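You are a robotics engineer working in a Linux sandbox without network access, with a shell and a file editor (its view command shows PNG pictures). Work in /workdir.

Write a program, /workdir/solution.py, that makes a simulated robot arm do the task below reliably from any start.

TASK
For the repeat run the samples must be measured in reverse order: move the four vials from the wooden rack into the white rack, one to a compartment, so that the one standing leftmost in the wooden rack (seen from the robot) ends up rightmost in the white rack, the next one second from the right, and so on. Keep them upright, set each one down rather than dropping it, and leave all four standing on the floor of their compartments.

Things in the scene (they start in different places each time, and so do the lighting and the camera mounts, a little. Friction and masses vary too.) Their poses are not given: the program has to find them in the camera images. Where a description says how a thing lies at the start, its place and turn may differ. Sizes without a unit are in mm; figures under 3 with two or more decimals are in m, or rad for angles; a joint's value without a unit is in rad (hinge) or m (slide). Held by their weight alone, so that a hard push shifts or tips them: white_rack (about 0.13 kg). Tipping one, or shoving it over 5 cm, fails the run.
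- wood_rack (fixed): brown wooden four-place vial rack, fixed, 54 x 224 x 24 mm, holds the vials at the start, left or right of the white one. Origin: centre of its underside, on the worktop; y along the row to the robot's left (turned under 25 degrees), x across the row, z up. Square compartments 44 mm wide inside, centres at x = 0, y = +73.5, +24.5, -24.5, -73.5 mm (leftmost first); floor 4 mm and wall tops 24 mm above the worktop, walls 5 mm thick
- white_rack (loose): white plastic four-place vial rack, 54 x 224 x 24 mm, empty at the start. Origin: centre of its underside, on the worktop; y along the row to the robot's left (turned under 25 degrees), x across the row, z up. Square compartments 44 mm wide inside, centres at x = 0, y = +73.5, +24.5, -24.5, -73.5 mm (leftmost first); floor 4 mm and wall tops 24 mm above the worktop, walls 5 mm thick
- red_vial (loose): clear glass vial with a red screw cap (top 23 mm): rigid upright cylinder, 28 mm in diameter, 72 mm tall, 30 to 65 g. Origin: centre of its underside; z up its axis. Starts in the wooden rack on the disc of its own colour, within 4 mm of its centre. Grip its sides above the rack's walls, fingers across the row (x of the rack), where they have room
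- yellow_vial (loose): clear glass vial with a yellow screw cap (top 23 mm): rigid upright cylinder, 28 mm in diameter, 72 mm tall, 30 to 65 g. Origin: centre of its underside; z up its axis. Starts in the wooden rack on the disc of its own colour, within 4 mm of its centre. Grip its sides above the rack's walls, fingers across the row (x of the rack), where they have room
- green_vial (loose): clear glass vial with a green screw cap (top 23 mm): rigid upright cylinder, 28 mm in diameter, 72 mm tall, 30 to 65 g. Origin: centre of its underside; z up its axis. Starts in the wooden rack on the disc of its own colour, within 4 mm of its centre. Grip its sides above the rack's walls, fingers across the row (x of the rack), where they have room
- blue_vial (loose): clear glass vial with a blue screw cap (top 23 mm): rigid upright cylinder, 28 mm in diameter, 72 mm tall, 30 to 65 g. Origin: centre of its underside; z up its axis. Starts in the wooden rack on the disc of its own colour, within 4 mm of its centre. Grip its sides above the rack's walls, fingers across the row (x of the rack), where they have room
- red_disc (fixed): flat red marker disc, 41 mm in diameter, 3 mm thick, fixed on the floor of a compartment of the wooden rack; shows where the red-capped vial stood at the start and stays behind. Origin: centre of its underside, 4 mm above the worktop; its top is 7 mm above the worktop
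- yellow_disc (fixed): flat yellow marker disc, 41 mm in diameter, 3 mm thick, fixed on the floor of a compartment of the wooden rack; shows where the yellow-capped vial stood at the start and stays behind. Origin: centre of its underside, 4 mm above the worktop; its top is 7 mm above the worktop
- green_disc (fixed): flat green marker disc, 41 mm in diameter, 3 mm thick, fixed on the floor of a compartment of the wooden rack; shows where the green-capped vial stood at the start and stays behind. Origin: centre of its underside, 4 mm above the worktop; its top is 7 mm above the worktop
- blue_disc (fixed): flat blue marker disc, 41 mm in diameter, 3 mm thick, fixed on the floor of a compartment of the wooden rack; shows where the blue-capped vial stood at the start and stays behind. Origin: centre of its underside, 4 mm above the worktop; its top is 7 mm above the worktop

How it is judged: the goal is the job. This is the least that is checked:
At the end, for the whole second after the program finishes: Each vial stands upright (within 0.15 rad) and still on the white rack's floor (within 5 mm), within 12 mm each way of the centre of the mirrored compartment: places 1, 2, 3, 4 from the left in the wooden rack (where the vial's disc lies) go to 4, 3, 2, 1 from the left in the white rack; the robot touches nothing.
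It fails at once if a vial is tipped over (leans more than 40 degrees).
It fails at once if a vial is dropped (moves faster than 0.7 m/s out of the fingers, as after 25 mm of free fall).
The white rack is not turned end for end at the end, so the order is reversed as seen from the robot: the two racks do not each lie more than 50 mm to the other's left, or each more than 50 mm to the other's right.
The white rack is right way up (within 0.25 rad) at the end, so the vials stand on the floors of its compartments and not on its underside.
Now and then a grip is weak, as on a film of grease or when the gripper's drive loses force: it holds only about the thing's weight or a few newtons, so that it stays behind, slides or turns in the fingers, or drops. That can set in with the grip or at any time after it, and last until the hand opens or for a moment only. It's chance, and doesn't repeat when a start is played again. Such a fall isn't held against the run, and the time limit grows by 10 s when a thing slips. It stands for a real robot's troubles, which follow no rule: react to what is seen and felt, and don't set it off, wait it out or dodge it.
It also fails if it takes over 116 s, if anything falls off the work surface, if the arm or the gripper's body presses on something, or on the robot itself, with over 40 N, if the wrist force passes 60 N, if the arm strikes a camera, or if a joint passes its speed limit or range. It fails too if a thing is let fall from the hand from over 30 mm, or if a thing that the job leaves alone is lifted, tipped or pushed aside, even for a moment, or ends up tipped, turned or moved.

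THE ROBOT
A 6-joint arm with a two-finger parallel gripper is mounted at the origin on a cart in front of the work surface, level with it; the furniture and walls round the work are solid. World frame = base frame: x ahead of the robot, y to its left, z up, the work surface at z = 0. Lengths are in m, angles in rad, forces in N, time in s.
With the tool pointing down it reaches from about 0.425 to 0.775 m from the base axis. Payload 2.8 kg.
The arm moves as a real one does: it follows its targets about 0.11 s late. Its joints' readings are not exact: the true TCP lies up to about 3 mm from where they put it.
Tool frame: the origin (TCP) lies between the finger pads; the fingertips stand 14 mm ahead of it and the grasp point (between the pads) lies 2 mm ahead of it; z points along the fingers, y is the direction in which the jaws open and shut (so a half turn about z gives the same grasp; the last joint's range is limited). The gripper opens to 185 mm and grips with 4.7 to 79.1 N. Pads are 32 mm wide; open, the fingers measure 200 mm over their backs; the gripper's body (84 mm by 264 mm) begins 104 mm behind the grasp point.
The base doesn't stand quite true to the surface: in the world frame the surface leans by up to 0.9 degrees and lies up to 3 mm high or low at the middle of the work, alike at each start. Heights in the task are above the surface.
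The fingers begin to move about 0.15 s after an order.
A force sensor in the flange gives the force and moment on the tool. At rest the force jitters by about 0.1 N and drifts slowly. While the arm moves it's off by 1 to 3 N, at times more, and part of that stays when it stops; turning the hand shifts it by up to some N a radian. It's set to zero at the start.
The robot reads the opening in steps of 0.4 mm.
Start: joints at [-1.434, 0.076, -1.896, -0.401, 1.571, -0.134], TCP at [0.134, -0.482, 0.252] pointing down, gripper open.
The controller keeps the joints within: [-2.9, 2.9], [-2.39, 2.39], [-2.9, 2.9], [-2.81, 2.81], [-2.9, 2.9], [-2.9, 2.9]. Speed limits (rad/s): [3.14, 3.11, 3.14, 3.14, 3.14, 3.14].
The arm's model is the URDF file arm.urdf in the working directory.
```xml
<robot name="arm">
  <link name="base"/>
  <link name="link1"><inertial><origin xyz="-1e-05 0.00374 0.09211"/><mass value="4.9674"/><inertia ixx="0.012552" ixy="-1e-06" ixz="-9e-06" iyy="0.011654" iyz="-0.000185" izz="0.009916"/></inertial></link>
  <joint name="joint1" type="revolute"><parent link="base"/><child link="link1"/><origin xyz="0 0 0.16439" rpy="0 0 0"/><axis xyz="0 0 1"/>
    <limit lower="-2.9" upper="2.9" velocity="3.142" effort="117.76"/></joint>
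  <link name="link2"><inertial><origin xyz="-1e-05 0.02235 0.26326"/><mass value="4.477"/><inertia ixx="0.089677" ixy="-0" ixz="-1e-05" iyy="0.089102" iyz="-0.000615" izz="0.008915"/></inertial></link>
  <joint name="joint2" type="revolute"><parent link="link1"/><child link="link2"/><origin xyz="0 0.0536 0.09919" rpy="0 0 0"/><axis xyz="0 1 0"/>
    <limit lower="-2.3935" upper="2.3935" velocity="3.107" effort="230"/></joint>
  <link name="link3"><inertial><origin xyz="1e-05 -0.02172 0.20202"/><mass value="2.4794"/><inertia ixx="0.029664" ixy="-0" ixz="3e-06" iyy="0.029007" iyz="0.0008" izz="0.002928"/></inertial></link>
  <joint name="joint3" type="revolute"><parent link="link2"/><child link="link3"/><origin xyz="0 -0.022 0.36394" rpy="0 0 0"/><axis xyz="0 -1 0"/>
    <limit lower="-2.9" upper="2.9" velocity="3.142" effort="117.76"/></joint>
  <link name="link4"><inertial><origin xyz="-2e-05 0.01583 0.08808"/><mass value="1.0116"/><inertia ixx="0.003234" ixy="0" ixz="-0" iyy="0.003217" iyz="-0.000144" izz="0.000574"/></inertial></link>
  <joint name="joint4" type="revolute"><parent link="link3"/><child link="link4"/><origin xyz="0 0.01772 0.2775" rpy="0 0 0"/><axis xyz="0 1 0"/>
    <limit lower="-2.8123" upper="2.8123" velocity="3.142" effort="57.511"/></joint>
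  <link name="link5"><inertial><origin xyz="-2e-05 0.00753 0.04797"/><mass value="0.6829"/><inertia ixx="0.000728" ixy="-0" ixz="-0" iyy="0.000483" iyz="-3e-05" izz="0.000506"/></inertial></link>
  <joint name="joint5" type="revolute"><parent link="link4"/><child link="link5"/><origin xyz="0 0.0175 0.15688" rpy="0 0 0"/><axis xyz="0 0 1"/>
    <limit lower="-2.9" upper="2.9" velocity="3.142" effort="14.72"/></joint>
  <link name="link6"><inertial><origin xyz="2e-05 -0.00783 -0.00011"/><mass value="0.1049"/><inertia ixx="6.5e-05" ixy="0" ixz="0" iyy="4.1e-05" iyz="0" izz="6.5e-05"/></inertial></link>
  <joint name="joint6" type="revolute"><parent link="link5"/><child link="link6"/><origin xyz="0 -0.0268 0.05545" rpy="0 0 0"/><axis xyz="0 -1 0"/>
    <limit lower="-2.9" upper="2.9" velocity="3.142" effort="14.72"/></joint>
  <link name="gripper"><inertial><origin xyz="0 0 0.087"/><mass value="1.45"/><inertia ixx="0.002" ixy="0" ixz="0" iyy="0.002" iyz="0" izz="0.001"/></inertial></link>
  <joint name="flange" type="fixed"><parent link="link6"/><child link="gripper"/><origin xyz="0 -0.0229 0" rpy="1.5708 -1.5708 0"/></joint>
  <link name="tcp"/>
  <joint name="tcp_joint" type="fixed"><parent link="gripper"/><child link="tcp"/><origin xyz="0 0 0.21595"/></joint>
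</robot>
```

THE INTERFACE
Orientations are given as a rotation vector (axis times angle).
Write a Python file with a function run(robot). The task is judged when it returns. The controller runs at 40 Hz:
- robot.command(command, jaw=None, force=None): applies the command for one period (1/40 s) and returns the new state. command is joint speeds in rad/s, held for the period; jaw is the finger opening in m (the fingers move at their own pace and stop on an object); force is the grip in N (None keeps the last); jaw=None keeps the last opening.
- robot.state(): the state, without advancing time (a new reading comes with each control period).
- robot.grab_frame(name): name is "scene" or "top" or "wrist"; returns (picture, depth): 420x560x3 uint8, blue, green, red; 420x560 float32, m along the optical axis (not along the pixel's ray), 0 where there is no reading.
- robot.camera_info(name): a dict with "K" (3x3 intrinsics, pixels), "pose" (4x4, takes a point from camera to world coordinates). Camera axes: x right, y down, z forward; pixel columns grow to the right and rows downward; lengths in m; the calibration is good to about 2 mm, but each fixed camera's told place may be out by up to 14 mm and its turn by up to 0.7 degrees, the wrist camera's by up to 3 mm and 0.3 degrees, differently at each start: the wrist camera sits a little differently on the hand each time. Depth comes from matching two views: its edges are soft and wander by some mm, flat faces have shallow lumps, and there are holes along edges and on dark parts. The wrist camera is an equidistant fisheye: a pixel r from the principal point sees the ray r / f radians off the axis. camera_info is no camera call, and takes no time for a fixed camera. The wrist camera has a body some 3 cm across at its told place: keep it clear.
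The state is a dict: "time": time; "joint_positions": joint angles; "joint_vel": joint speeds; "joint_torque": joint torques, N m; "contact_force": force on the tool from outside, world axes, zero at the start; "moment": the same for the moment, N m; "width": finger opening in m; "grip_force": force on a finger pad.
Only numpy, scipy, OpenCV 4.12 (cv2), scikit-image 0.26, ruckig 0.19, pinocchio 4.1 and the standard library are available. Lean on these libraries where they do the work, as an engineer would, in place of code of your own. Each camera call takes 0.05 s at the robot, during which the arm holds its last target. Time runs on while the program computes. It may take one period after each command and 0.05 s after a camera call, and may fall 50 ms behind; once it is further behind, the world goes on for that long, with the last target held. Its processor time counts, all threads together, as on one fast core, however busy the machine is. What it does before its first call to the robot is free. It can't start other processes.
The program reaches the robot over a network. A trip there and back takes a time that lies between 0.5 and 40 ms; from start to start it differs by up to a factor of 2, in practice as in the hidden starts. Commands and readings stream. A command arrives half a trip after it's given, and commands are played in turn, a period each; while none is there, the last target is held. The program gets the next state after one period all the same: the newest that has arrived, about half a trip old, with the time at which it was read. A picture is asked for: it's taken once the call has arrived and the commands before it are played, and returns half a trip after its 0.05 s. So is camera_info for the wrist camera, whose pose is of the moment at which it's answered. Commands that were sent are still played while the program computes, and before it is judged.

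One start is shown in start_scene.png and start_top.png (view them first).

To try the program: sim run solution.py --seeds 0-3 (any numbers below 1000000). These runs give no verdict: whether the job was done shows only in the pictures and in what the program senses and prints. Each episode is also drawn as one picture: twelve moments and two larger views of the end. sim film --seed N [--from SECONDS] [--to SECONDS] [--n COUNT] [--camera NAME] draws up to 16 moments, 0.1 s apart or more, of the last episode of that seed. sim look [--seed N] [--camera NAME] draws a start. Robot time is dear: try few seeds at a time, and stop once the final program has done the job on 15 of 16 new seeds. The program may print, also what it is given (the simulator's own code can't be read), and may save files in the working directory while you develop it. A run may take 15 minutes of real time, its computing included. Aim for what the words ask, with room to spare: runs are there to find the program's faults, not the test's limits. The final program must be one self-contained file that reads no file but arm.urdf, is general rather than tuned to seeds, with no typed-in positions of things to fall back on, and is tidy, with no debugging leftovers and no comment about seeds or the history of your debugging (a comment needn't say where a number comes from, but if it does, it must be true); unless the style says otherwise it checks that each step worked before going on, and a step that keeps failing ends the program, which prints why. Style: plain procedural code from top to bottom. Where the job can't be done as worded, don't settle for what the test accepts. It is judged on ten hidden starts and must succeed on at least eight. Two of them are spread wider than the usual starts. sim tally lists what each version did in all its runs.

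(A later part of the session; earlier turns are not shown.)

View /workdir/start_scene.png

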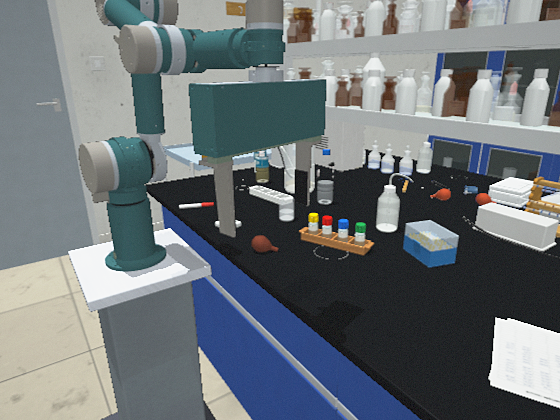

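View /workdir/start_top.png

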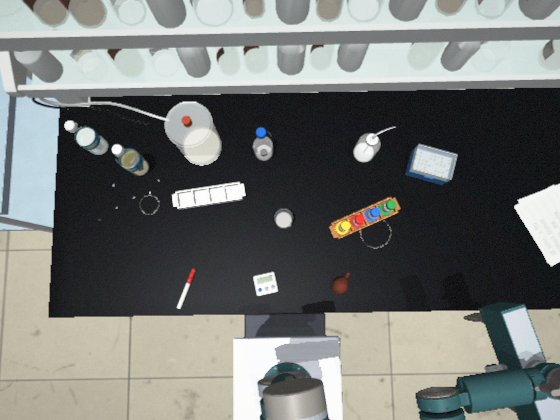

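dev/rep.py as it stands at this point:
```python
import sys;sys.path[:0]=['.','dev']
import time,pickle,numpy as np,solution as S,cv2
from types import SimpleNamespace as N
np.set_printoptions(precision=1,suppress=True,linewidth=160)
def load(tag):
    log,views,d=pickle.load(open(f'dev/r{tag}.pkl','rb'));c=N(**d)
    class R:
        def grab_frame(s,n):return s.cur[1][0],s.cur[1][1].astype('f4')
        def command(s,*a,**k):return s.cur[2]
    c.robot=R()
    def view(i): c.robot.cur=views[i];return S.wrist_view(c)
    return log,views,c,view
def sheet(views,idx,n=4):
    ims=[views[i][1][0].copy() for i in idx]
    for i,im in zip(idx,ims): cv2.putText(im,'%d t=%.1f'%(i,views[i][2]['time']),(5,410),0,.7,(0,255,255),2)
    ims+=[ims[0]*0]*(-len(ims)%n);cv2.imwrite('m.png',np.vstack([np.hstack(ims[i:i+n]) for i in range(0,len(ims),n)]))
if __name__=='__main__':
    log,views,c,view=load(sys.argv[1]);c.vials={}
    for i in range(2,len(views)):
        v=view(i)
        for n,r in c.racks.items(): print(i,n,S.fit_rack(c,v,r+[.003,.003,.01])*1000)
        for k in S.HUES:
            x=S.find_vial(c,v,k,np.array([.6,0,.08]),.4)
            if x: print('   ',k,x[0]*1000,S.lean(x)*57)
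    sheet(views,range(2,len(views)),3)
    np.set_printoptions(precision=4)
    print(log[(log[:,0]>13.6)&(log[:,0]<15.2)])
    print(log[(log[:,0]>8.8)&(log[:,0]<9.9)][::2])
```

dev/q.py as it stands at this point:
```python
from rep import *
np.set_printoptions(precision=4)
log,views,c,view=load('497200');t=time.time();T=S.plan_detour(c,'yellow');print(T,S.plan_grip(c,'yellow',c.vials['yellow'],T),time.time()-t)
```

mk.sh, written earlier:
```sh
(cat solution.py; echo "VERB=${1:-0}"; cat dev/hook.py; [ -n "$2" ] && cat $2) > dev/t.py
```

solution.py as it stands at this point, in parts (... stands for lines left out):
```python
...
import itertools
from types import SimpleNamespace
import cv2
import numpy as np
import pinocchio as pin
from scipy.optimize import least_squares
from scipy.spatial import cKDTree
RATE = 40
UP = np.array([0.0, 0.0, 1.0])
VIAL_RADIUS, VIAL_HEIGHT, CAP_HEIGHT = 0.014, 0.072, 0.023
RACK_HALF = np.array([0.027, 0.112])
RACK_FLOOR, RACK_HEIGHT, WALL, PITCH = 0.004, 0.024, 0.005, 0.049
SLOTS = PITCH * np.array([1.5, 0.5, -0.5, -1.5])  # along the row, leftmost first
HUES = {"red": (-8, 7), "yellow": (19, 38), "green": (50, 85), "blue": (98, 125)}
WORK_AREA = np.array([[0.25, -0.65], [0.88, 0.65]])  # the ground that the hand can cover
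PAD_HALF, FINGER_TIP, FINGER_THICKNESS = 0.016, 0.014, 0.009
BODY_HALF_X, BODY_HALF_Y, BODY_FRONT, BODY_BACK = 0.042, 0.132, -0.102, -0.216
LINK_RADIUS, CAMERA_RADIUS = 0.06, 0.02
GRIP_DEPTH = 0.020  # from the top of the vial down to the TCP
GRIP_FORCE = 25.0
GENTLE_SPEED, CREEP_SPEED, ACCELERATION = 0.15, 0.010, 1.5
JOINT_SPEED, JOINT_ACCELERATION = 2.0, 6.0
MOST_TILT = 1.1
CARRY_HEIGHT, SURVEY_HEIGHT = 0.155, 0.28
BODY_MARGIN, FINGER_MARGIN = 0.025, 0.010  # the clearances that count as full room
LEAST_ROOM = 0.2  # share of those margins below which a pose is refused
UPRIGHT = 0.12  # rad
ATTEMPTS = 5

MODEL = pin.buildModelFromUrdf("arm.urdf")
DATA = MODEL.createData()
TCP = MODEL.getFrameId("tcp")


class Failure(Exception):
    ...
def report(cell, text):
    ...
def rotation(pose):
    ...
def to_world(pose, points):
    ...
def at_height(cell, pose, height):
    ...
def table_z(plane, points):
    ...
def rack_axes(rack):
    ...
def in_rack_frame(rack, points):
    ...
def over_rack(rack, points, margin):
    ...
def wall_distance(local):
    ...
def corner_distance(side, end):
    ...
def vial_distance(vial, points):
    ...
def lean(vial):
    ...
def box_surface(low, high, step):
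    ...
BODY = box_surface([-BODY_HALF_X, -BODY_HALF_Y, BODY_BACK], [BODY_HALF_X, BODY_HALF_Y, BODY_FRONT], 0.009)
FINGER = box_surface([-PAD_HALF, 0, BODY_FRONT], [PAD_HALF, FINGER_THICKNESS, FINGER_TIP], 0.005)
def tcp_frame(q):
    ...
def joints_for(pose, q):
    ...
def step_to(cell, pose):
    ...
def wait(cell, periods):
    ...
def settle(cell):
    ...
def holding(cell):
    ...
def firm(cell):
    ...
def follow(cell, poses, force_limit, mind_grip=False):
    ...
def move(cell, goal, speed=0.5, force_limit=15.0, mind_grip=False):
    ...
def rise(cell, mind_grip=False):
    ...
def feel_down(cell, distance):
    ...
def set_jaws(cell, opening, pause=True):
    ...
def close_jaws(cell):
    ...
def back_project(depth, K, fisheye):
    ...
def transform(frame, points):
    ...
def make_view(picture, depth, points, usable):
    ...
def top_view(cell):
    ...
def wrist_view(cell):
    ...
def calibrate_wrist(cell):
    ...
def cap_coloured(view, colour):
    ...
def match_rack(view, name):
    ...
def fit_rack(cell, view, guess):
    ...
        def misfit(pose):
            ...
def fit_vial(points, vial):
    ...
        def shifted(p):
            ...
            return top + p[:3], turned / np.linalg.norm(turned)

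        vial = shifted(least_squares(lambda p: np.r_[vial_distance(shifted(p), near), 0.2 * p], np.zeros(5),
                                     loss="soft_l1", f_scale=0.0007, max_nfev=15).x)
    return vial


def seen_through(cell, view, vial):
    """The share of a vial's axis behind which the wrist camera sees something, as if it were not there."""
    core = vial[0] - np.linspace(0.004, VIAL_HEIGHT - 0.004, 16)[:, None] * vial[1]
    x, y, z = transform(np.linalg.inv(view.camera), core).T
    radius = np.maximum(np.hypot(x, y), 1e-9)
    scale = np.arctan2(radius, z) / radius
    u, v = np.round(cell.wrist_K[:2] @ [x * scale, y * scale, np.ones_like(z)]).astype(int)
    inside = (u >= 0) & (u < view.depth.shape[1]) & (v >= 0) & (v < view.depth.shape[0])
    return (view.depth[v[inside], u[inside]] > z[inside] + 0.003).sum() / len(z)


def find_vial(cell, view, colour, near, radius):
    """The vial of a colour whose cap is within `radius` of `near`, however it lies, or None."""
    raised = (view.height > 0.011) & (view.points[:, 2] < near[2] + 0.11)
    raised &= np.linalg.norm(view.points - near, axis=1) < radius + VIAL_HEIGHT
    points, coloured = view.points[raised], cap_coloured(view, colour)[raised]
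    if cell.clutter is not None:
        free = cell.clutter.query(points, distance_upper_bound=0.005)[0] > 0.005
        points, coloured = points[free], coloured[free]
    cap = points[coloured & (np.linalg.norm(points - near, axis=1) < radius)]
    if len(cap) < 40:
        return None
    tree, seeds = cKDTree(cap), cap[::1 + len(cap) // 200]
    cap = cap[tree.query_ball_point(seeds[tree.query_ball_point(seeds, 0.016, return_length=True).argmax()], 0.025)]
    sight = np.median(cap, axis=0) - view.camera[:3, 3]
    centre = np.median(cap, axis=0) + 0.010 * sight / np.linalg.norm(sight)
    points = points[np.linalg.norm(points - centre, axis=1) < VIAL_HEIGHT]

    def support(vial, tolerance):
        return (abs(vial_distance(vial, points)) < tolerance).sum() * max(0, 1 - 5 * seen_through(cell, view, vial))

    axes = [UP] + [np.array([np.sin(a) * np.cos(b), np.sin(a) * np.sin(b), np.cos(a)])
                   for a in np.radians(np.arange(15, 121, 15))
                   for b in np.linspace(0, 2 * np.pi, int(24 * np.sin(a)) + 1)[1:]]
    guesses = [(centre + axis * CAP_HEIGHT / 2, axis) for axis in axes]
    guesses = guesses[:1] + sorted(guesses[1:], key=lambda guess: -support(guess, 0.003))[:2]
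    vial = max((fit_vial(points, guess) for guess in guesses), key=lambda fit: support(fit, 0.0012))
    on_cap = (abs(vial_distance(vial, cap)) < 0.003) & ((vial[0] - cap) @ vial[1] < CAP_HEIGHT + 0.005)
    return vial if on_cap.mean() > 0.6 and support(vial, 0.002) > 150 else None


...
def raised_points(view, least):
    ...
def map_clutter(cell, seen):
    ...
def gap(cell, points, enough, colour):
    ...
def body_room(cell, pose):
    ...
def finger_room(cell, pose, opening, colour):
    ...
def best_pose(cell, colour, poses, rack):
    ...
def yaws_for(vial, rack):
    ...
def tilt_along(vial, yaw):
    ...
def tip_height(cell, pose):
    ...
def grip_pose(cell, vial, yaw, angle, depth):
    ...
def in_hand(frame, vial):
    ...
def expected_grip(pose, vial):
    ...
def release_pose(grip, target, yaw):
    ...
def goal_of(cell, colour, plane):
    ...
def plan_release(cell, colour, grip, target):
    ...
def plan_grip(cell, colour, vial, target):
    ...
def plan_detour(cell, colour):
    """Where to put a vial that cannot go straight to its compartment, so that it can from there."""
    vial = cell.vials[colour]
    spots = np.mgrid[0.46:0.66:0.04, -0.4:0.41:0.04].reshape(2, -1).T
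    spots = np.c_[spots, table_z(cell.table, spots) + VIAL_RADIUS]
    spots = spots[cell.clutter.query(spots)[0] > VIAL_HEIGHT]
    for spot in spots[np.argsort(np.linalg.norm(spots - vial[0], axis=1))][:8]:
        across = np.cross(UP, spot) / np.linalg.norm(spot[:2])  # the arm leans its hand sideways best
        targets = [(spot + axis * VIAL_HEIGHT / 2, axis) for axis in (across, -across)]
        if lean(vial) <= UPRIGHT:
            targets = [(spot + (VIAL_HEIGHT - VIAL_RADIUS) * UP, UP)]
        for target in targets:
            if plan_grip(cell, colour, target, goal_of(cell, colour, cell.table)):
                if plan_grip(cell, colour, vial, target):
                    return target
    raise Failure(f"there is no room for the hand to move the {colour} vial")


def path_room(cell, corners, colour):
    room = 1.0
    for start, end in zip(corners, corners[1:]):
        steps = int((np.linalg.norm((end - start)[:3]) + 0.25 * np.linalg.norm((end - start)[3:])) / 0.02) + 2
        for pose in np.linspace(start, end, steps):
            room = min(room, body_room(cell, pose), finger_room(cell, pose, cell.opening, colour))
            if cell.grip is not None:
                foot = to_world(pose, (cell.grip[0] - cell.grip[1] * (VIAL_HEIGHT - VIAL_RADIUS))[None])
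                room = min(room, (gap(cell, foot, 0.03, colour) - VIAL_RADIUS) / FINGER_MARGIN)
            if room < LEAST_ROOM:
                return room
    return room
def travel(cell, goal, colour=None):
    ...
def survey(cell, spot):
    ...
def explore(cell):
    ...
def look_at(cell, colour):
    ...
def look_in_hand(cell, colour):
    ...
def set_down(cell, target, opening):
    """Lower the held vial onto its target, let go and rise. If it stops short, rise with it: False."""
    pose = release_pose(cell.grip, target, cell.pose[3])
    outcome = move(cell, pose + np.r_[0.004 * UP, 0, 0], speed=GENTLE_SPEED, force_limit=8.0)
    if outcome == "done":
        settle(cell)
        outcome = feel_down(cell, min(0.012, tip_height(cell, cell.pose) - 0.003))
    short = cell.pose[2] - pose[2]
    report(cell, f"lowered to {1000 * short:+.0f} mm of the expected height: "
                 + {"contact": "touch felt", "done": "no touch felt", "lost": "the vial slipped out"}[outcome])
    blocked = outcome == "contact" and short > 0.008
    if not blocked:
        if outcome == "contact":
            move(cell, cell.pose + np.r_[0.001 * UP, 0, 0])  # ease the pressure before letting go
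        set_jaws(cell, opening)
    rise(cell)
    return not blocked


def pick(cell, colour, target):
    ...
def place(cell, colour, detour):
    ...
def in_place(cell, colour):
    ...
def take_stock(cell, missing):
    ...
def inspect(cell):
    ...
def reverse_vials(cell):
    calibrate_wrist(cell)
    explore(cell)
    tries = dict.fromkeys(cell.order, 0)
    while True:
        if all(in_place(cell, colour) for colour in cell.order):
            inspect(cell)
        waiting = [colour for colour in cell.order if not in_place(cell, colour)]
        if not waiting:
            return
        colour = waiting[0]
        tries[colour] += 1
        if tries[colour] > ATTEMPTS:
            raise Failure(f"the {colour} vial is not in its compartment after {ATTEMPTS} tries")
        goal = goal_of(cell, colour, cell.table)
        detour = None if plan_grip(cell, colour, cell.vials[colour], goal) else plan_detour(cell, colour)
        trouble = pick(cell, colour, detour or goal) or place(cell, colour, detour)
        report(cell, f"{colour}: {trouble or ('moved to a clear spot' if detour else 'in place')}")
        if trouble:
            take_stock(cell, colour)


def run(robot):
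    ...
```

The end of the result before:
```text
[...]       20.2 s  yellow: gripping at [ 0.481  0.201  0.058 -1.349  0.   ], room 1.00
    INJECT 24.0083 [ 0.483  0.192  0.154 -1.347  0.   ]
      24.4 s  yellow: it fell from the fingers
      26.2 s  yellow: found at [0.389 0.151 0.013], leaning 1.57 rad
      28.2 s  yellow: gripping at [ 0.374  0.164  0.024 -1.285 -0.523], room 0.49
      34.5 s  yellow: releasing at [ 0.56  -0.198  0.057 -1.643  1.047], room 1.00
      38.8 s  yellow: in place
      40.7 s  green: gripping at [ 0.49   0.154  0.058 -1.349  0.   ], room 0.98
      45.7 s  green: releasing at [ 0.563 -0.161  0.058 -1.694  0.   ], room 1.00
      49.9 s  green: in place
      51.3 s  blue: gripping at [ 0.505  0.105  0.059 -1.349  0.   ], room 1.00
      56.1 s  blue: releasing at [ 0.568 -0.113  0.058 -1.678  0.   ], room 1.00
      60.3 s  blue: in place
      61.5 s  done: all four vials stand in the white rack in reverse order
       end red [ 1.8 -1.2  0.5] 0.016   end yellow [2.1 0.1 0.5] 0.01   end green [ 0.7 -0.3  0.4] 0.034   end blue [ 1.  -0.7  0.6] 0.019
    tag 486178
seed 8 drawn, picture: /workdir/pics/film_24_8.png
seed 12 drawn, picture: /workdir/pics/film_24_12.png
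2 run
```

```bash
cd /workdir; cat > dev/q.py <<'E'
from rep import *
np.set_printoptions(precision=3)
log,views,c,view=load('558218');a=views[-1];print(c.vials,c.racks)
v=c.vials['red']
for ang in np.radians([0,30,-30,45,-45,60,-60,75,-75,90,-90]):
 for dep in (.02,.036,.052):
  for yaw in S.yaws_for(v,c.racks['white']):
    p=S.grip_pose(c,v,yaw,ang,dep)
    if abs(p[4])<1.1 and S.body_room(c,p)>0: print(round(np.degrees(ang)),dep,p,'%.2f'%S.body_room(c,p),np.array([S.finger_room(c,p,o,'red') for o in (.048,.038,.035)]))
log,views,c,view=load('510200');i=[k for k,x in enumerate(views) if 24<x[2]['time']<25.3][0]
sheet([a,views[i]],[0,1],2);im=cv2.imread('m.png');cv2.imwrite('m.png',cv2.resize(im,None,fx=1.7,fy=1.7))
E
OMP_NUM_THREADS=1 python3 dev/q.py
```

View /workdir/m.png

```text
{'yellow': (array([0.53 , 0.148, 0.077]), array([ 0.009, -0.021,  1.   ])), 'green': (array([0.547, 0.194, 0.076]), array([0.009, 0.005, 1.   ])), 'blue': (array([ 0.413, -0.338,  0.078]), array([0.005, 0.008, 1.   ])), 'red': (array([ 0.45 , -0.331,  0.051]), array([ 0.413, -0.795,  0.445]))} {'wooden': array([ 0.558,  0.218, -0.384]), 'white': array([ 0.435, -0.265, -0.305])}
30 0.02 [ 0.441 -0.315  0.042 -1.091 -0.586] 1.00 [-1.127 -0.627 -0.477]
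30 0.036 [ 0.435 -0.302  0.035 -1.091 -0.586] 1.00 [-1.117 -0.618 -0.482]
30 0.052 [ 0.428 -0.289  0.028 -1.091 -0.586] 1.00 [-1.123 -0.623 -0.473]
45 0.02 [ 0.441 -0.315  0.042 -1.091 -0.324] 1.00 [-1.116 -0.628 -0.479]
45 0.036 [ 0.435 -0.302  0.035 -1.091 -0.324] 1.00 [-1.121 -0.624 -0.474]
45 0.052 [ 0.428 -0.289  0.028 -1.091 -0.324] 1.00 [-0.761 -0.485 -0.39 ]
60 0.02 [ 0.441 -0.315  0.042 -1.091 -0.062] 1.00 [-1.122 -0.626 -0.477]
60 0.036 [ 0.435 -0.302  0.035 -1.091 -0.062] 1.00 [-0.91  -0.541 -0.409]
60 0.052 [ 0.428 -0.289  0.028 -1.091 -0.062] 1.00 [0.048 0.042 0.032]
-60 0.036 [ 0.435 -0.302  0.035  2.05   0.062] 1.00 [-0.91  -0.541 -0.409]
-60 0.052 [ 0.428 -0.289  0.028  2.05   0.062] 1.00 [0.048 0.042 0.032]
75 0.02 [ 0.441 -0.315  0.042 -1.091  0.199] 1.00 [-1.119 -0.622 -0.473]
75 0.036 [ 0.435 -0.302  0.035 -1.091  0.199] 1.00 [-0.9   -0.501 -0.364]
75 0.052 [ 0.428 -0.289  0.028 -1.091  0.199] 1.00 [0.041 0.036 0.015]
-75 0.02 [ 0.441 -0.315  0.042  2.05  -0.199] 1.00 [-1.119 -0.622 -0.473]
-75 0.036 [ 0.435 -0.302  0.035  2.05  -0.199] 1.00 [-0.9   -0.501 -0.364]
-75 0.052 [ 0.428 -0.289  0.028  2.05  -0.199] 1.00 [0.041 0.036 0.015]
90 0.02 [ 0.441 -0.315  0.042 -1.091  0.461] 1.00 [-1.123 -0.623 -0.474]
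90 0.036 [ 0.435 -0.302  0.035 -1.091  0.461] 1.00 [-1.046 -0.576 -0.429]
90 0.052 [ 0.428 -0.289  0.028 -1.091  0.461] 1.00 [0.029 0.017 0.024]
-90 0.02 [ 0.441 -0.315  0.042  2.05  -0.461] 1.00 [-1.123 -0.623 -0.474]
-90 0.036 [ 0.435 -0.302  0.035  2.05  -0.461] 1.00 [-1.046 -0.576 -0.429]
-90 0.052 [ 0.428 -0.289  0.028  2.05  -0.461] 1.00 [0.029 0.017 0.024]
```

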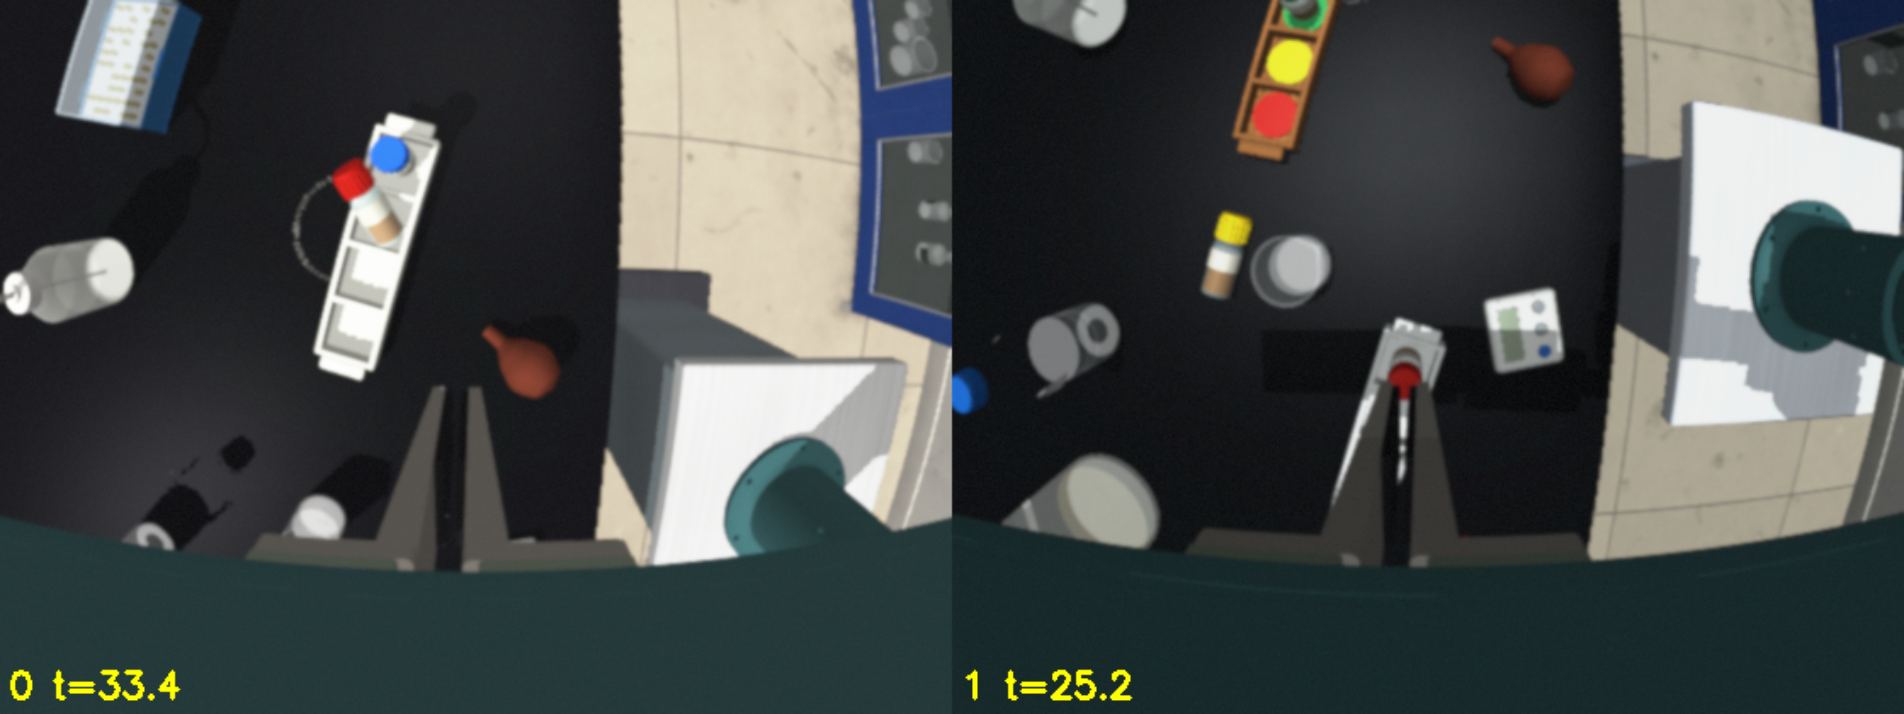

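```bash
cd /workdir; python3 - <<'E'
s=open('solution.py').read()
def rep(a,b):
    global s
    assert s.count(a)==1,a
    s=s.replace(a,b)
rep('''def seen_through(cell, view, vial):
    """The share of a vial's axis behind which the wrist camera sees something, as if it were not there."""''','''def unconfirmed(cell, view, vial):
    """The share of a supposed vial's axis that is out of the picture, or that the camera sees past."""''')
rep("    return (view.depth[v[inside], u[inside]] > z[inside] + 0.003).sum() / len(z)","    return 1 - (view.depth[v[inside], u[inside]] < z[inside] + 0.003).sum() / len(z)")
rep("5 * seen_through(","5 * unconfirmed(")
rep("    return vial if on_cap.mean() > 0.6 and support(vial, 0.002) > 150 else None","    plausible = on_cap.mean() > 0.6 and support(vial, 0.002) > 150 and lean(vial) < 2.3\n    return vial if plausible else None")
rep('''    """Where to put a vial that cannot go straight to its compartment, so that it can from there."""''','''    """A clear spot to which a vial can be taken, and from there to its compartment; or None."""''')
rep('''                    return target
    raise Failure(f"there is no room for the hand to move the {colour} vial")
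''','''                    return target
    return None


def next_move(cell, colour):
    """Which vial to move so that this one gets on, and its detour (None: to its compartment)."""
    vial = cell.vials[colour]
    if plan_grip(cell, colour, vial, goal_of(cell, colour, cell.table)):
        return colour, None
    distances = {name: np.linalg.norm((other[0] - vial[0])[:2]) for name, other in cell.vials.items()}
    for name in sorted(distances, key=distances.get):  # the vial itself, then those that may be in the way
        detour = plan_detour(cell, name) if distances[name] < VIAL_HEIGHT else None
        if detour:
            return name, detour
    raise Failure(f"there is no room for the hand to move the {colour} vial")
''')
rep('''        colour = waiting[0]
''','''        fallen = [colour for colour in waiting if lean(cell.vials[colour]) > UPRIGHT]
        colour, detour = next_move(cell, (fallen or waiting)[0])
''')
rep('''        goal = goal_of(cell, colour, cell.table)
        detour = None if plan_grip(cell, colour, cell.vials[colour], goal) else plan_detour(cell, colour)
        trouble = pick(cell, colour, detour or goal) or place(cell, colour, detour)
''','''        trouble = pick(cell, colour, detour or goal_of(cell, colour, cell.table)) or place(cell, colour, detour)
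''')
rep("ATTEMPTS = 5","ATTEMPTS = 6")
open('solution.py','w').write(s)
E
cat > dev/q.py <<'E'
from rep import *
np.set_printoptions(precision=3)
log,views,c,view=load('558218');t=time.time();print(S.next_move(c,'red'),time.time()-t)
log,views,c,view=load('510200');i=[k for k,x in enumerate(views) if 24<x[2]['time']<25.3][0]
for k in S.HUES: print(k,S.find_vial(c,view(i),k,np.array([.5,0,0]),.4))
E
OMP_NUM_THREADS=1 python3 dev/q.py; sh dev/mk.sh 0 dev/drop2.py; sim run dev/t.py --seeds 11,13 | grep -v "touch felt"
```

```text
('blue', (array([ 0.5  , -0.4  ,  0.073]), array([0., 0., 1.]))) 2.3422536849975586
red (array([0.417, 0.091, 0.079]), array([-0.012,  0.03 ,  0.999]))
yellow (array([ 0.562, -0.042,  0.018]), array([-0.314, -0.949, -0.022]))
green None
blue None
seed 11: ran (104.39 s, 9.33 s of it while the program computed)
  peaks (forces smoothed over 0.04 s; joint_speed as a share of its limit): {'wrist_N': 11.95, 'joint_speed': 0.63}
  printed:
       3.0 s  white rack at [ 0.434 -0.265 -0.303]
       6.0 s  wooden rack at [ 0.558  0.218 -0.386]
       6.0 s  vials from the left: blue, red, green, yellow
      11.1 s  blue: gripping at [0.588 0.285 0.056 0.923 0.524], room 0.64
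      17.4 s  blue: releasing at [ 0.413 -0.335  0.058  1.268  0.524], room 1.00
      21.6 s  blue: in place
      24.3 s  red: gripping at [0.567 0.242 0.056 0.792 0.   ], room 1.00
    INJECT 29.6083 [ 0.437 -0.255  0.155  1.236  0.   ]
      30.0 s  red: it fell from the fingers
      33.6 s  red: found at [ 0.449 -0.33   0.051], leaning 1.08 rad
      38.1 s  blue: gripping at [ 0.414 -0.337  0.057 -2.612  0.   ], room 0.90
      42.9 s  blue: releasing at [ 0.5   -0.4    0.054 -1.874  0.   ], room 1.00
      47.1 s  blue: moved to a clear spot
      48.7 s  red: gripping at [ 0.441 -0.315  0.04  -1.096 -0.561], room 0.85
      55.1 s  red: releasing at [ 0.427 -0.285  0.058 -1.874  0.524], room 1.00
      59.7 s  red: in place
      61.0 s  blue: gripping at [ 0.501 -0.4    0.053 -1.957  0.   ], room 1.00
      65.8 s  blue: releasing at [ 0.41  -0.333  0.058 -1.886  0.   ], room 1.00
      70.1 s  blue: in place
      72.5 s  green: gripping at [ 0.55   0.195  0.057 -1.957  0.   ], room 1.00
      78.1 s  green: put back, as the grip was weak (it slid 2 mm)
      79.3 s  green: found at [0.55  0.196 0.077], leaning 0.01 rad
      80.6 s  green: gripping at [ 0.55   0.197  0.057 -1.957  0.   ], room 1.00
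      86.2 s  green: releasing at [ 0.441 -0.238  0.058 -1.884  0.   ], room 1.00
      90.4 s  green: in place
      92.3 s  yellow: gripping at [ 0.532  0.15   0.057 -1.957  0.   ], room 1.00
      97.4 s  yellow: releasing at [ 0.456 -0.191  0.057 -1.882  0.   ], room 1.00
     101.7 s  yellow: in place
     102.8 s  done: all four vials stand in the white rack in reverse order
       end red [ 2.1 -2.6  1. ] 0.016   end blue [ 0.7 -1.7  1.2] 0.033   end green [ 1.1 -1.7  1. ] 0.026   end yellow [ 0.9 -1.   0.9] 0.041
    tag 558218
seed 13: ran (88.17 s, 8.2 s of it while the program computed)
  peaks (forces smoothed over 0.04 s; joint_speed as a share of its limit): {'wrist_N': 8.79, 'joint_speed': 0.63}
  printed:
       3.6 s  wooden rack at [ 0.561 -0.196 -0.191]
       6.3 s  white rack at [ 0.563  0.259 -0.402]
       6.3 s  vials from the left: red, yellow, green, blue
       9.1 s  red: gripping at [ 0.574 -0.121  0.062 -1.761  0.   ], room 1.00
      15.8 s  red: put back, as the grip was weak (it slid 7 mm)
      17.0 s  red: found at [ 0.576 -0.121  0.083], leaning 0.00 rad
      18.4 s  red: gripping at [ 0.576 -0.121  0.062 -1.761  0.   ], room 1.00
      23.4 s  red: releasing at [ 0.536  0.19   0.059 -1.973  0.   ], room 1.00
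      27.7 s  red: in place
      29.5 s  yellow: gripping at [ 0.565 -0.169  0.062 -1.761  0.   ], room 1.00
    INJECT 34.3333 [ 0.556  0.201  0.156 -2.195  0.   ]
      34.9 s  yellow: it fell from the fingers
      36.6 s  yellow: found at [0.474 0.342 0.014], leaning 1.58 rad
      42.5 s  yellow: gripping at [ 0.482  0.327  0.026  2.015 -1.055], room 0.49
      49.5 s  yellow: releasing at [0.549 0.221 0.058 1.17  0.524], room 0.94
      53.9 s  yellow: in place
      56.4 s  green: gripping at [ 0.556 -0.221  0.062  0.857  0.   ], room 0.70
      62.3 s  green: releasing at [0.574 0.281 0.058 0.515 0.   ], room 0.73
      66.6 s  green: in place
      71.6 s  blue: gripping at [ 0.545 -0.265  0.063  1.118  0.   ], room 0.44
      78.4 s  blue: releasing at [0.593 0.327 0.057 1.952 0.   ], room 0.44
      82.7 s  blue: in place
      86.6 s  done: all four vials stand in the white rack in reverse order
       end red [ 0.8 -0.6  0.4] 0.022   end yellow [0.4 2.1 0.5] 0.045   end green [1.5 2.6 0.6] 0.021   end blue [0.8 3.  0.5] 0.032
    tag 561196
seed 11 drawn, picture: /workdir/pics/film_26_11.png
seed 13 drawn, picture: /workdir/pics/film_26_13.png
2 run
```

```bash
cd /workdir; cat > dev/stress.py <<'E'
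from rep import *
np.set_printoptions(precision=3)
log,views,c,view=load('561196');P=c.clutter.data.copy();P[:,2]-=S.table_z(c.table,P)
for r in c.racks.values(): P=P[~S.over_rack(r,P,.01)]
from scipy.spatial import cKDTree
low=cKDTree(P[(P[:,2]<.03)&(P[:,0]<.77)][:,:2]);rng=np.random.default_rng(int(sys.argv[1]))
st=dict(views[0][2]);T=[0];vm=[0]
class R:
    def command(s,v,**k):
        T[0]+=1/40;vm[0]=max(vm[0],abs(v).max());return st
c.robot=R();S.holding=lambda c:True;S.wrist_view=lambda c:None
def rack(sg):
    while True:
        r=np.array([rng.choice([rng.uniform(.39,.67),rng.uniform(.61,.67),rng.uniform(.39,.43)]),sg*rng.uniform(.06,.4),rng.uniform(-.44,.44)])
        pts=np.mgrid[-.027:.028:.009,-.112:.113:.014].reshape(2,-1).T@S.rack_axes(r).T+r[:2]
        rad=np.hypot(*(np.c_[[0]*4,S.SLOTS]@S.rack_axes(r).T+r[:2]).T)
        if low.query(pts)[0].min()>.012 and rad.min()>.39 and rad.max()<.76: return r
for n in range(14):
    sg=rng.choice([-1,1]);c.racks=dict(wooden=rack(sg),white=rack(-sg))
    if abs(c.racks['white'][1]-c.racks['wooden'][1])<.25: continue
    S.map_clutter(c,P);w=c.racks['wooden'];c.vials={};c.q=views[0][2]['joint_positions'].copy();c.pose=np.array([.134,-.481,.252,-1.3,0]);c.grip=None;T[0]=vm[0]=0;t=time.time();rooms=[]
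    try:
        for r in sorted(c.racks.values(),key=lambda r:r[1]): S.survey(c,r[:2]-[0,.11]);S.survey(c,r[:2]+[0,.02])
        for k,s in zip(c.order,S.SLOTS):
            p=w[:2]+S.rack_axes(w)@[0,s]+rng.uniform(-.003,.003,2);c.vials[k]=(np.r_[p,S.table_z(c.table,p)+.079],S.UP)
        for k in c.order:
            g=S.goal_of(c,k,c.table);p=S.plan_grip(c,k,c.vials[k],g)
            if p is None: raise S.Failure('no grip %s %s %s'%(k,c.vials[k][0],g[0]))
            rooms.append((round(float(p.room),2),round(np.degrees(p.angle))));c.opening=p.opening;S.travel(c,S.at_height(c,p.pose,.155));S.move(c,p.pose,.15)
            c.grip=S.expected_grip(p.pose,c.vials.pop(k));c.opening=.028;S.rise(c);p=S.plan_release(c,k,c.grip,g);S.travel(c,S.at_height(c,p.pose,.155),k);S.move(c,p.pose,.15);c.grip=None;S.rise(c);c.vials[k]=g
        S.survey(c,c.racks['white']);res='ok'
    except S.Failure as e: res='FAIL '+str(e)
    print(c.racks['wooden'],c.racks['white'],rooms,'move %.0f cpu %.0f v %.1f'%(T[0],time.time()-t,vm[0]),res,flush=True)
E
for i in 1 2 3 4; do OMP_NUM_THREADS=1 OPENBLAS_NUM_THREADS=1 python3 dev/stress.py $i > dev/s$i.txt 2>&1 & done; wait; cat dev/s?.txt
```

```text
[ 0.619 -0.166 -0.067] [ 0.482  0.214 -0.322] [(0.93, 0), (1.0, 0), (1.0, 0), (1.0, 0)] move 38 cpu 2 v 1.9 ok
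[ 0.396 -0.39   0.014] [0.626 0.234 0.223] [(1.0, 15), (0.71, 45), (0.55, 15), (0.52, 0)] move 46 cpu 5 v 1.9 ok
[0.429 0.224 0.347] [ 0.508 -0.289  0.369] [(1.0, 0), (1.0, 0), (1.0, 0), (1.0, 0)] move 39 cpu 1 v 1.4 ok
[0.61  0.096 0.117] [ 0.585 -0.286 -0.039] [(0.7, 0), (0.53, 0), (0.82, 0), (1.0, 0)] move 39 cpu 4 v 2.0 ok
[ 0.403 -0.39   0.242] [0.615 0.105 0.005] [(1.0, 0), (0.57, 0), (0.49, 0), (0.5, 0)] move 41 cpu 5 v 1.9 ok
[ 0.419 -0.193 -0.236] [0.626 0.273 0.17 ] [(1.0, 15), (0.5, 15), (0.52, 0), (0.69, 0)] move 44 cpu 5 v 2.0 ok
[ 0.409 -0.136  0.055] [0.499 0.353 0.204] [(1.0, 0), (1.0, 0), (1.0, 0), (1.0, 0)] move 40 cpu 1 v 1.5 ok
[ 0.618 -0.119 -0.271] [0.54  0.331 0.151] [(1.0, 0), (1.0, 0), (1.0, 0), (1.0, 0)] move 39 cpu 2 v 1.3 ok
[ 0.417  0.113 -0.101] [ 0.615 -0.218  0.338] [(1.0, 0), (1.0, 0), (1.0, 0), (1.0, 0)] move 36 cpu 2 v 1.7 ok
[ 0.633 -0.202 -0.368] [ 0.395  0.098 -0.03 ] [(0.7, 0), (0.35, 0), (0.6, 0), (1.0, 0)] move 38 cpu 3 v 1.8 ok
[0.393 0.388 0.128] [ 0.631 -0.117 -0.196] [(1.0, 0), (0.77, 0), (0.89, 0), (0.64, 0)] move 42 cpu 3 v 1.7 ok
[ 0.429  0.184 -0.389] [ 0.569 -0.152  0.067] [(1.0, 0), (1.0, 0), (1.0, 0), (1.0, 0)] move 36 cpu 1 v 1.8 ok
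[0.474 0.264 0.201] [ 0.443 -0.251 -0.308] [(1.0, 0), (1.0, 0), (1.0, 0), (1.0, 0)] move 39 cpu 1 v 1.5 ok
[0.426 0.168 0.373] [ 0.64  -0.238 -0.25 ] [(1.0, 0), (0.66, 15), (0.7, 45), (0.51, 0)] move 44 cpu 5 v 2.0 ok
[ 0.656 -0.118 -0.281] [ 0.559  0.343 -0.353] [(0.48, 15), (0.5, 0), (0.64, 0), (0.92, 0)] move 43 cpu 6 v 2.0 ok
[ 0.624 -0.249 -0.403] [ 0.473  0.161 -0.431] [(0.45, 0), (0.7, 0), (1.0, 0), (1.0, 0)] move 42 cpu 3 v 2.0 ok
[ 0.39  -0.131 -0.052] [0.475 0.369 0.406] [(1.0, 0), (1.0, 0), (1.0, 0), (1.0, 0)] move 40 cpu 1 v 1.5 ok
[0.392 0.392 0.101] [ 0.414 -0.212  0.268] [(1.0, 0), (1.0, 0), (1.0, 0), (1.0, 0)] move 42 cpu 1 v 1.5 ok
[ 0.42  -0.288 -0.26 ] [ 0.459  0.297 -0.364] [(1.0, 0), (1.0, 0), (1.0, 0), (1.0, 0)] move 43 cpu 1 v 1.5 ok
[ 0.402 -0.384 -0.305] [0.59  0.074 0.176] [(1.0, 0), (0.89, 0), (0.98, 0), (0.75, 0)] move 39 cpu 2 v 1.4 ok
[ 0.415  0.391 -0.136] [ 0.509 -0.279 -0.247] [(1.0, 0), (1.0, 0), (1.0, 0), (1.0, 0)] move 44 cpu 1 v 1.4 ok
[ 0.518 -0.309 -0.388] [ 0.471  0.311 -0.281] [(1.0, 0), (1.0, 0), (1.0, 0), (1.0, 0)] move 44 cpu 2 v 1.4 ok
[ 0.424 -0.077  0.019] [ 0.408  0.301 -0.136] [(1.0, 0), (1.0, 0), (1.0, 0), (1.0, 0)] move 37 cpu 1 v 1.5 ok
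[ 0.618 -0.193  0.201] [0.637 0.248 0.117] [(1.0, 15), (0.5, 15), (0.5, 15), (0.47, 0)] move 40 cpu 7 v 1.8 ok
[ 0.634 -0.245  0.156] [ 0.426  0.163 -0.119] [(0.97, 0), (1.0, 0), (0.62, 15), (1.0, 0)] move 40 cpu 2 v 1.7 ok
[0.398 0.135 0.269] [ 0.411 -0.396  0.208] [(1.0, 0), (1.0, 0), (1.0, 0), (1.0, 0)] move 39 cpu 1 v 1.4 ok
[0.524 0.193 0.015] [ 0.511 -0.385 -0.19 ] [(1.0, 0), (1.0, 0), (1.0, 0), (1.0, 0)] move 41 cpu 2 v 1.5 ok
[ 0.427  0.274 -0.178] [ 0.407 -0.359 -0.35 ] [(1.0, 0), (1.0, 0), (1.0, 0), (1.0, 0)] move 42 cpu 1 v 1.4 ok
[0.415 0.121 0.217] [ 0.601 -0.13   0.309] [(0.98, 0), (1.0, 0), (1.0, 0), (1.0, 0)] move 34 cpu 1 v 1.4 ok
[ 0.555  0.249 -0.266] [ 0.618 -0.242  0.241] [(0.57, 0), (0.61, 0), (1.0, 0), (1.0, 0)] move 41 cpu 3 v 2.0 ok
[ 0.631 -0.092  0.041] [ 0.4    0.224 -0.138] [(0.89, 0), (0.73, 0), (0.78, 0), (1.0, 0)] move 38 cpu 2 v 1.8 ok
[ 0.411 -0.198  0.146] [ 0.622  0.11  -0.194] [(1.0, 0), (0.66, 15), (0.4, 0), (0.5, 15)] move 39 cpu 4 v 2.0 ok
[ 0.428 -0.243 -0.432] [ 0.635  0.288 -0.083] [(1.0, 15), (0.5, 15), (0.5, 15), (0.5, 15)] move 44 cpu 5 v 2.0 ok
[ 0.428 -0.152 -0.104] [0.62  0.284 0.194] [(0.99, 15), (0.5, 15), (0.5, 0), (0.67, 0)] move 44 cpu 5 v 2.0 ok
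[0.626 0.225 0.282] [ 0.64  -0.125  0.001] [(0.61, 0), (0.64, 15), (0.35, 0), (0.67, 15)] move 39 cpu 5 v 2.0 ok
[0.405 0.342 0.217] [ 0.623 -0.228  0.139] [(1.0, 0), (0.67, 0), (1.0, 0), (1.0, 0)] move 43 cpu 2 v 1.4 ok
[0.613 0.148 0.203] [ 0.556 -0.16  -0.155] [(0.69, 30), (0.69, 0), (0.48, 0), (1.0, 0)] move 39 cpu 4 v 2.0 ok
[0.41  0.205 0.118] [ 0.428 -0.202 -0.027] [(1.0, 0), (1.0, 0), (1.0, 0), (1.0, 0)] move 36 cpu 1 v 1.5 ok
[0.391 0.079 0.392] [ 0.429 -0.238 -0.366] [(1.0, 0), (1.0, 0), (1.0, 0), (1.0, 0)] move 34 cpu 1 v 1.5 ok
[0.404 0.261 0.157] [ 0.423 -0.228 -0.043] [(1.0, 0), (1.0, 0), (1.0, 0), (1.0, 0)] move 38 cpu 1 v 1.5 ok
[ 0.438  0.361 -0.104] [ 0.631 -0.206 -0.   ] [(1.0, 0), (0.75, 0), (0.78, 0), (0.89, 0)] move 42 cpu 3 v 1.7 ok
[ 0.422 -0.271 -0.231] [ 0.614  0.3   -0.362] [(1.0, 0), (0.5, 0), (0.5, 15), (0.5, 30)] move 46 cpu 5 v 2.0 ok
[0.405 0.098 0.147] [ 0.416 -0.317  0.009] [(1.0, 0), (1.0, 0), (1.0, 0), (1.0, 0)] move 36 cpu 1 v 1.5 ok
[ 0.492 -0.176  0.218] [0.393 0.142 0.408] [(1.0, 0), (1.0, 0), (1.0, 0), (1.0, 0)] move 35 cpu 1 v 1.5 ok
[ 0.498  0.327 -0.381] [ 0.524 -0.275  0.251] [(1.0, 0), (1.0, 0), (1.0, 0), (1.0, 0)] move 42 cpu 2 v 1.7 ok
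[ 0.5    0.314 -0.331] [ 0.426 -0.106  0.077] [(1.0, 0), (1.0, 0), (1.0, 0), (1.0, 0)] move 37 cpu 1 v 1.8 ok
[ 0.428  0.374 -0.219] [ 0.415 -0.3   -0.159] [(1.0, 0), (1.0, 0), (1.0, 0), (1.0, 0)] move 44 cpu 1 v 1.5 ok
[ 0.46  -0.245 -0.028] [0.612 0.213 0.163] [(0.96, 0), (0.83, 60), (0.76, 30), (0.62, 0)] move 41 cpu 4 v 1.7 ok
[ 0.595 -0.171  0.226] [ 0.424  0.29  -0.221] [(1.0, 0), (1.0, 0), (1.0, 0), (1.0, 0)] move 40 cpu 1 v 1.7 ok
[ 0.428 -0.209  0.177] [ 0.41   0.35  -0.125] [(1.0, 0), (1.0, 0), (1.0, 0), (1.0, 0)] move 42 cpu 1 v 1.6 ok
[ 0.39  -0.267 -0.213] [0.407 0.232 0.015] [(1.0, 0), (1.0, 0), (1.0, 0), (1.0, 0)] move 40 cpu 1 v 1.5 ok
[ 0.549  0.276 -0.297] [ 0.616 -0.229 -0.387] [(0.74, 0), (0.92, 0), (0.66, 0), (0.51, 0)] move 40 cpu 4 v 2.0 ok
[0.63  0.258 0.208] [ 0.46  -0.237  0.127] [(0.75, 0), (0.45, 30), (0.63, 15), (1.0, 15)] move 42 cpu 3 v 2.0 ok
[ 0.573  0.191 -0.139] [ 0.589 -0.187  0.405] [(0.62, 0), (1.0, 0), (1.0, 0), (0.98, 0)] move 39 cpu 2 v 2.0 ok
```

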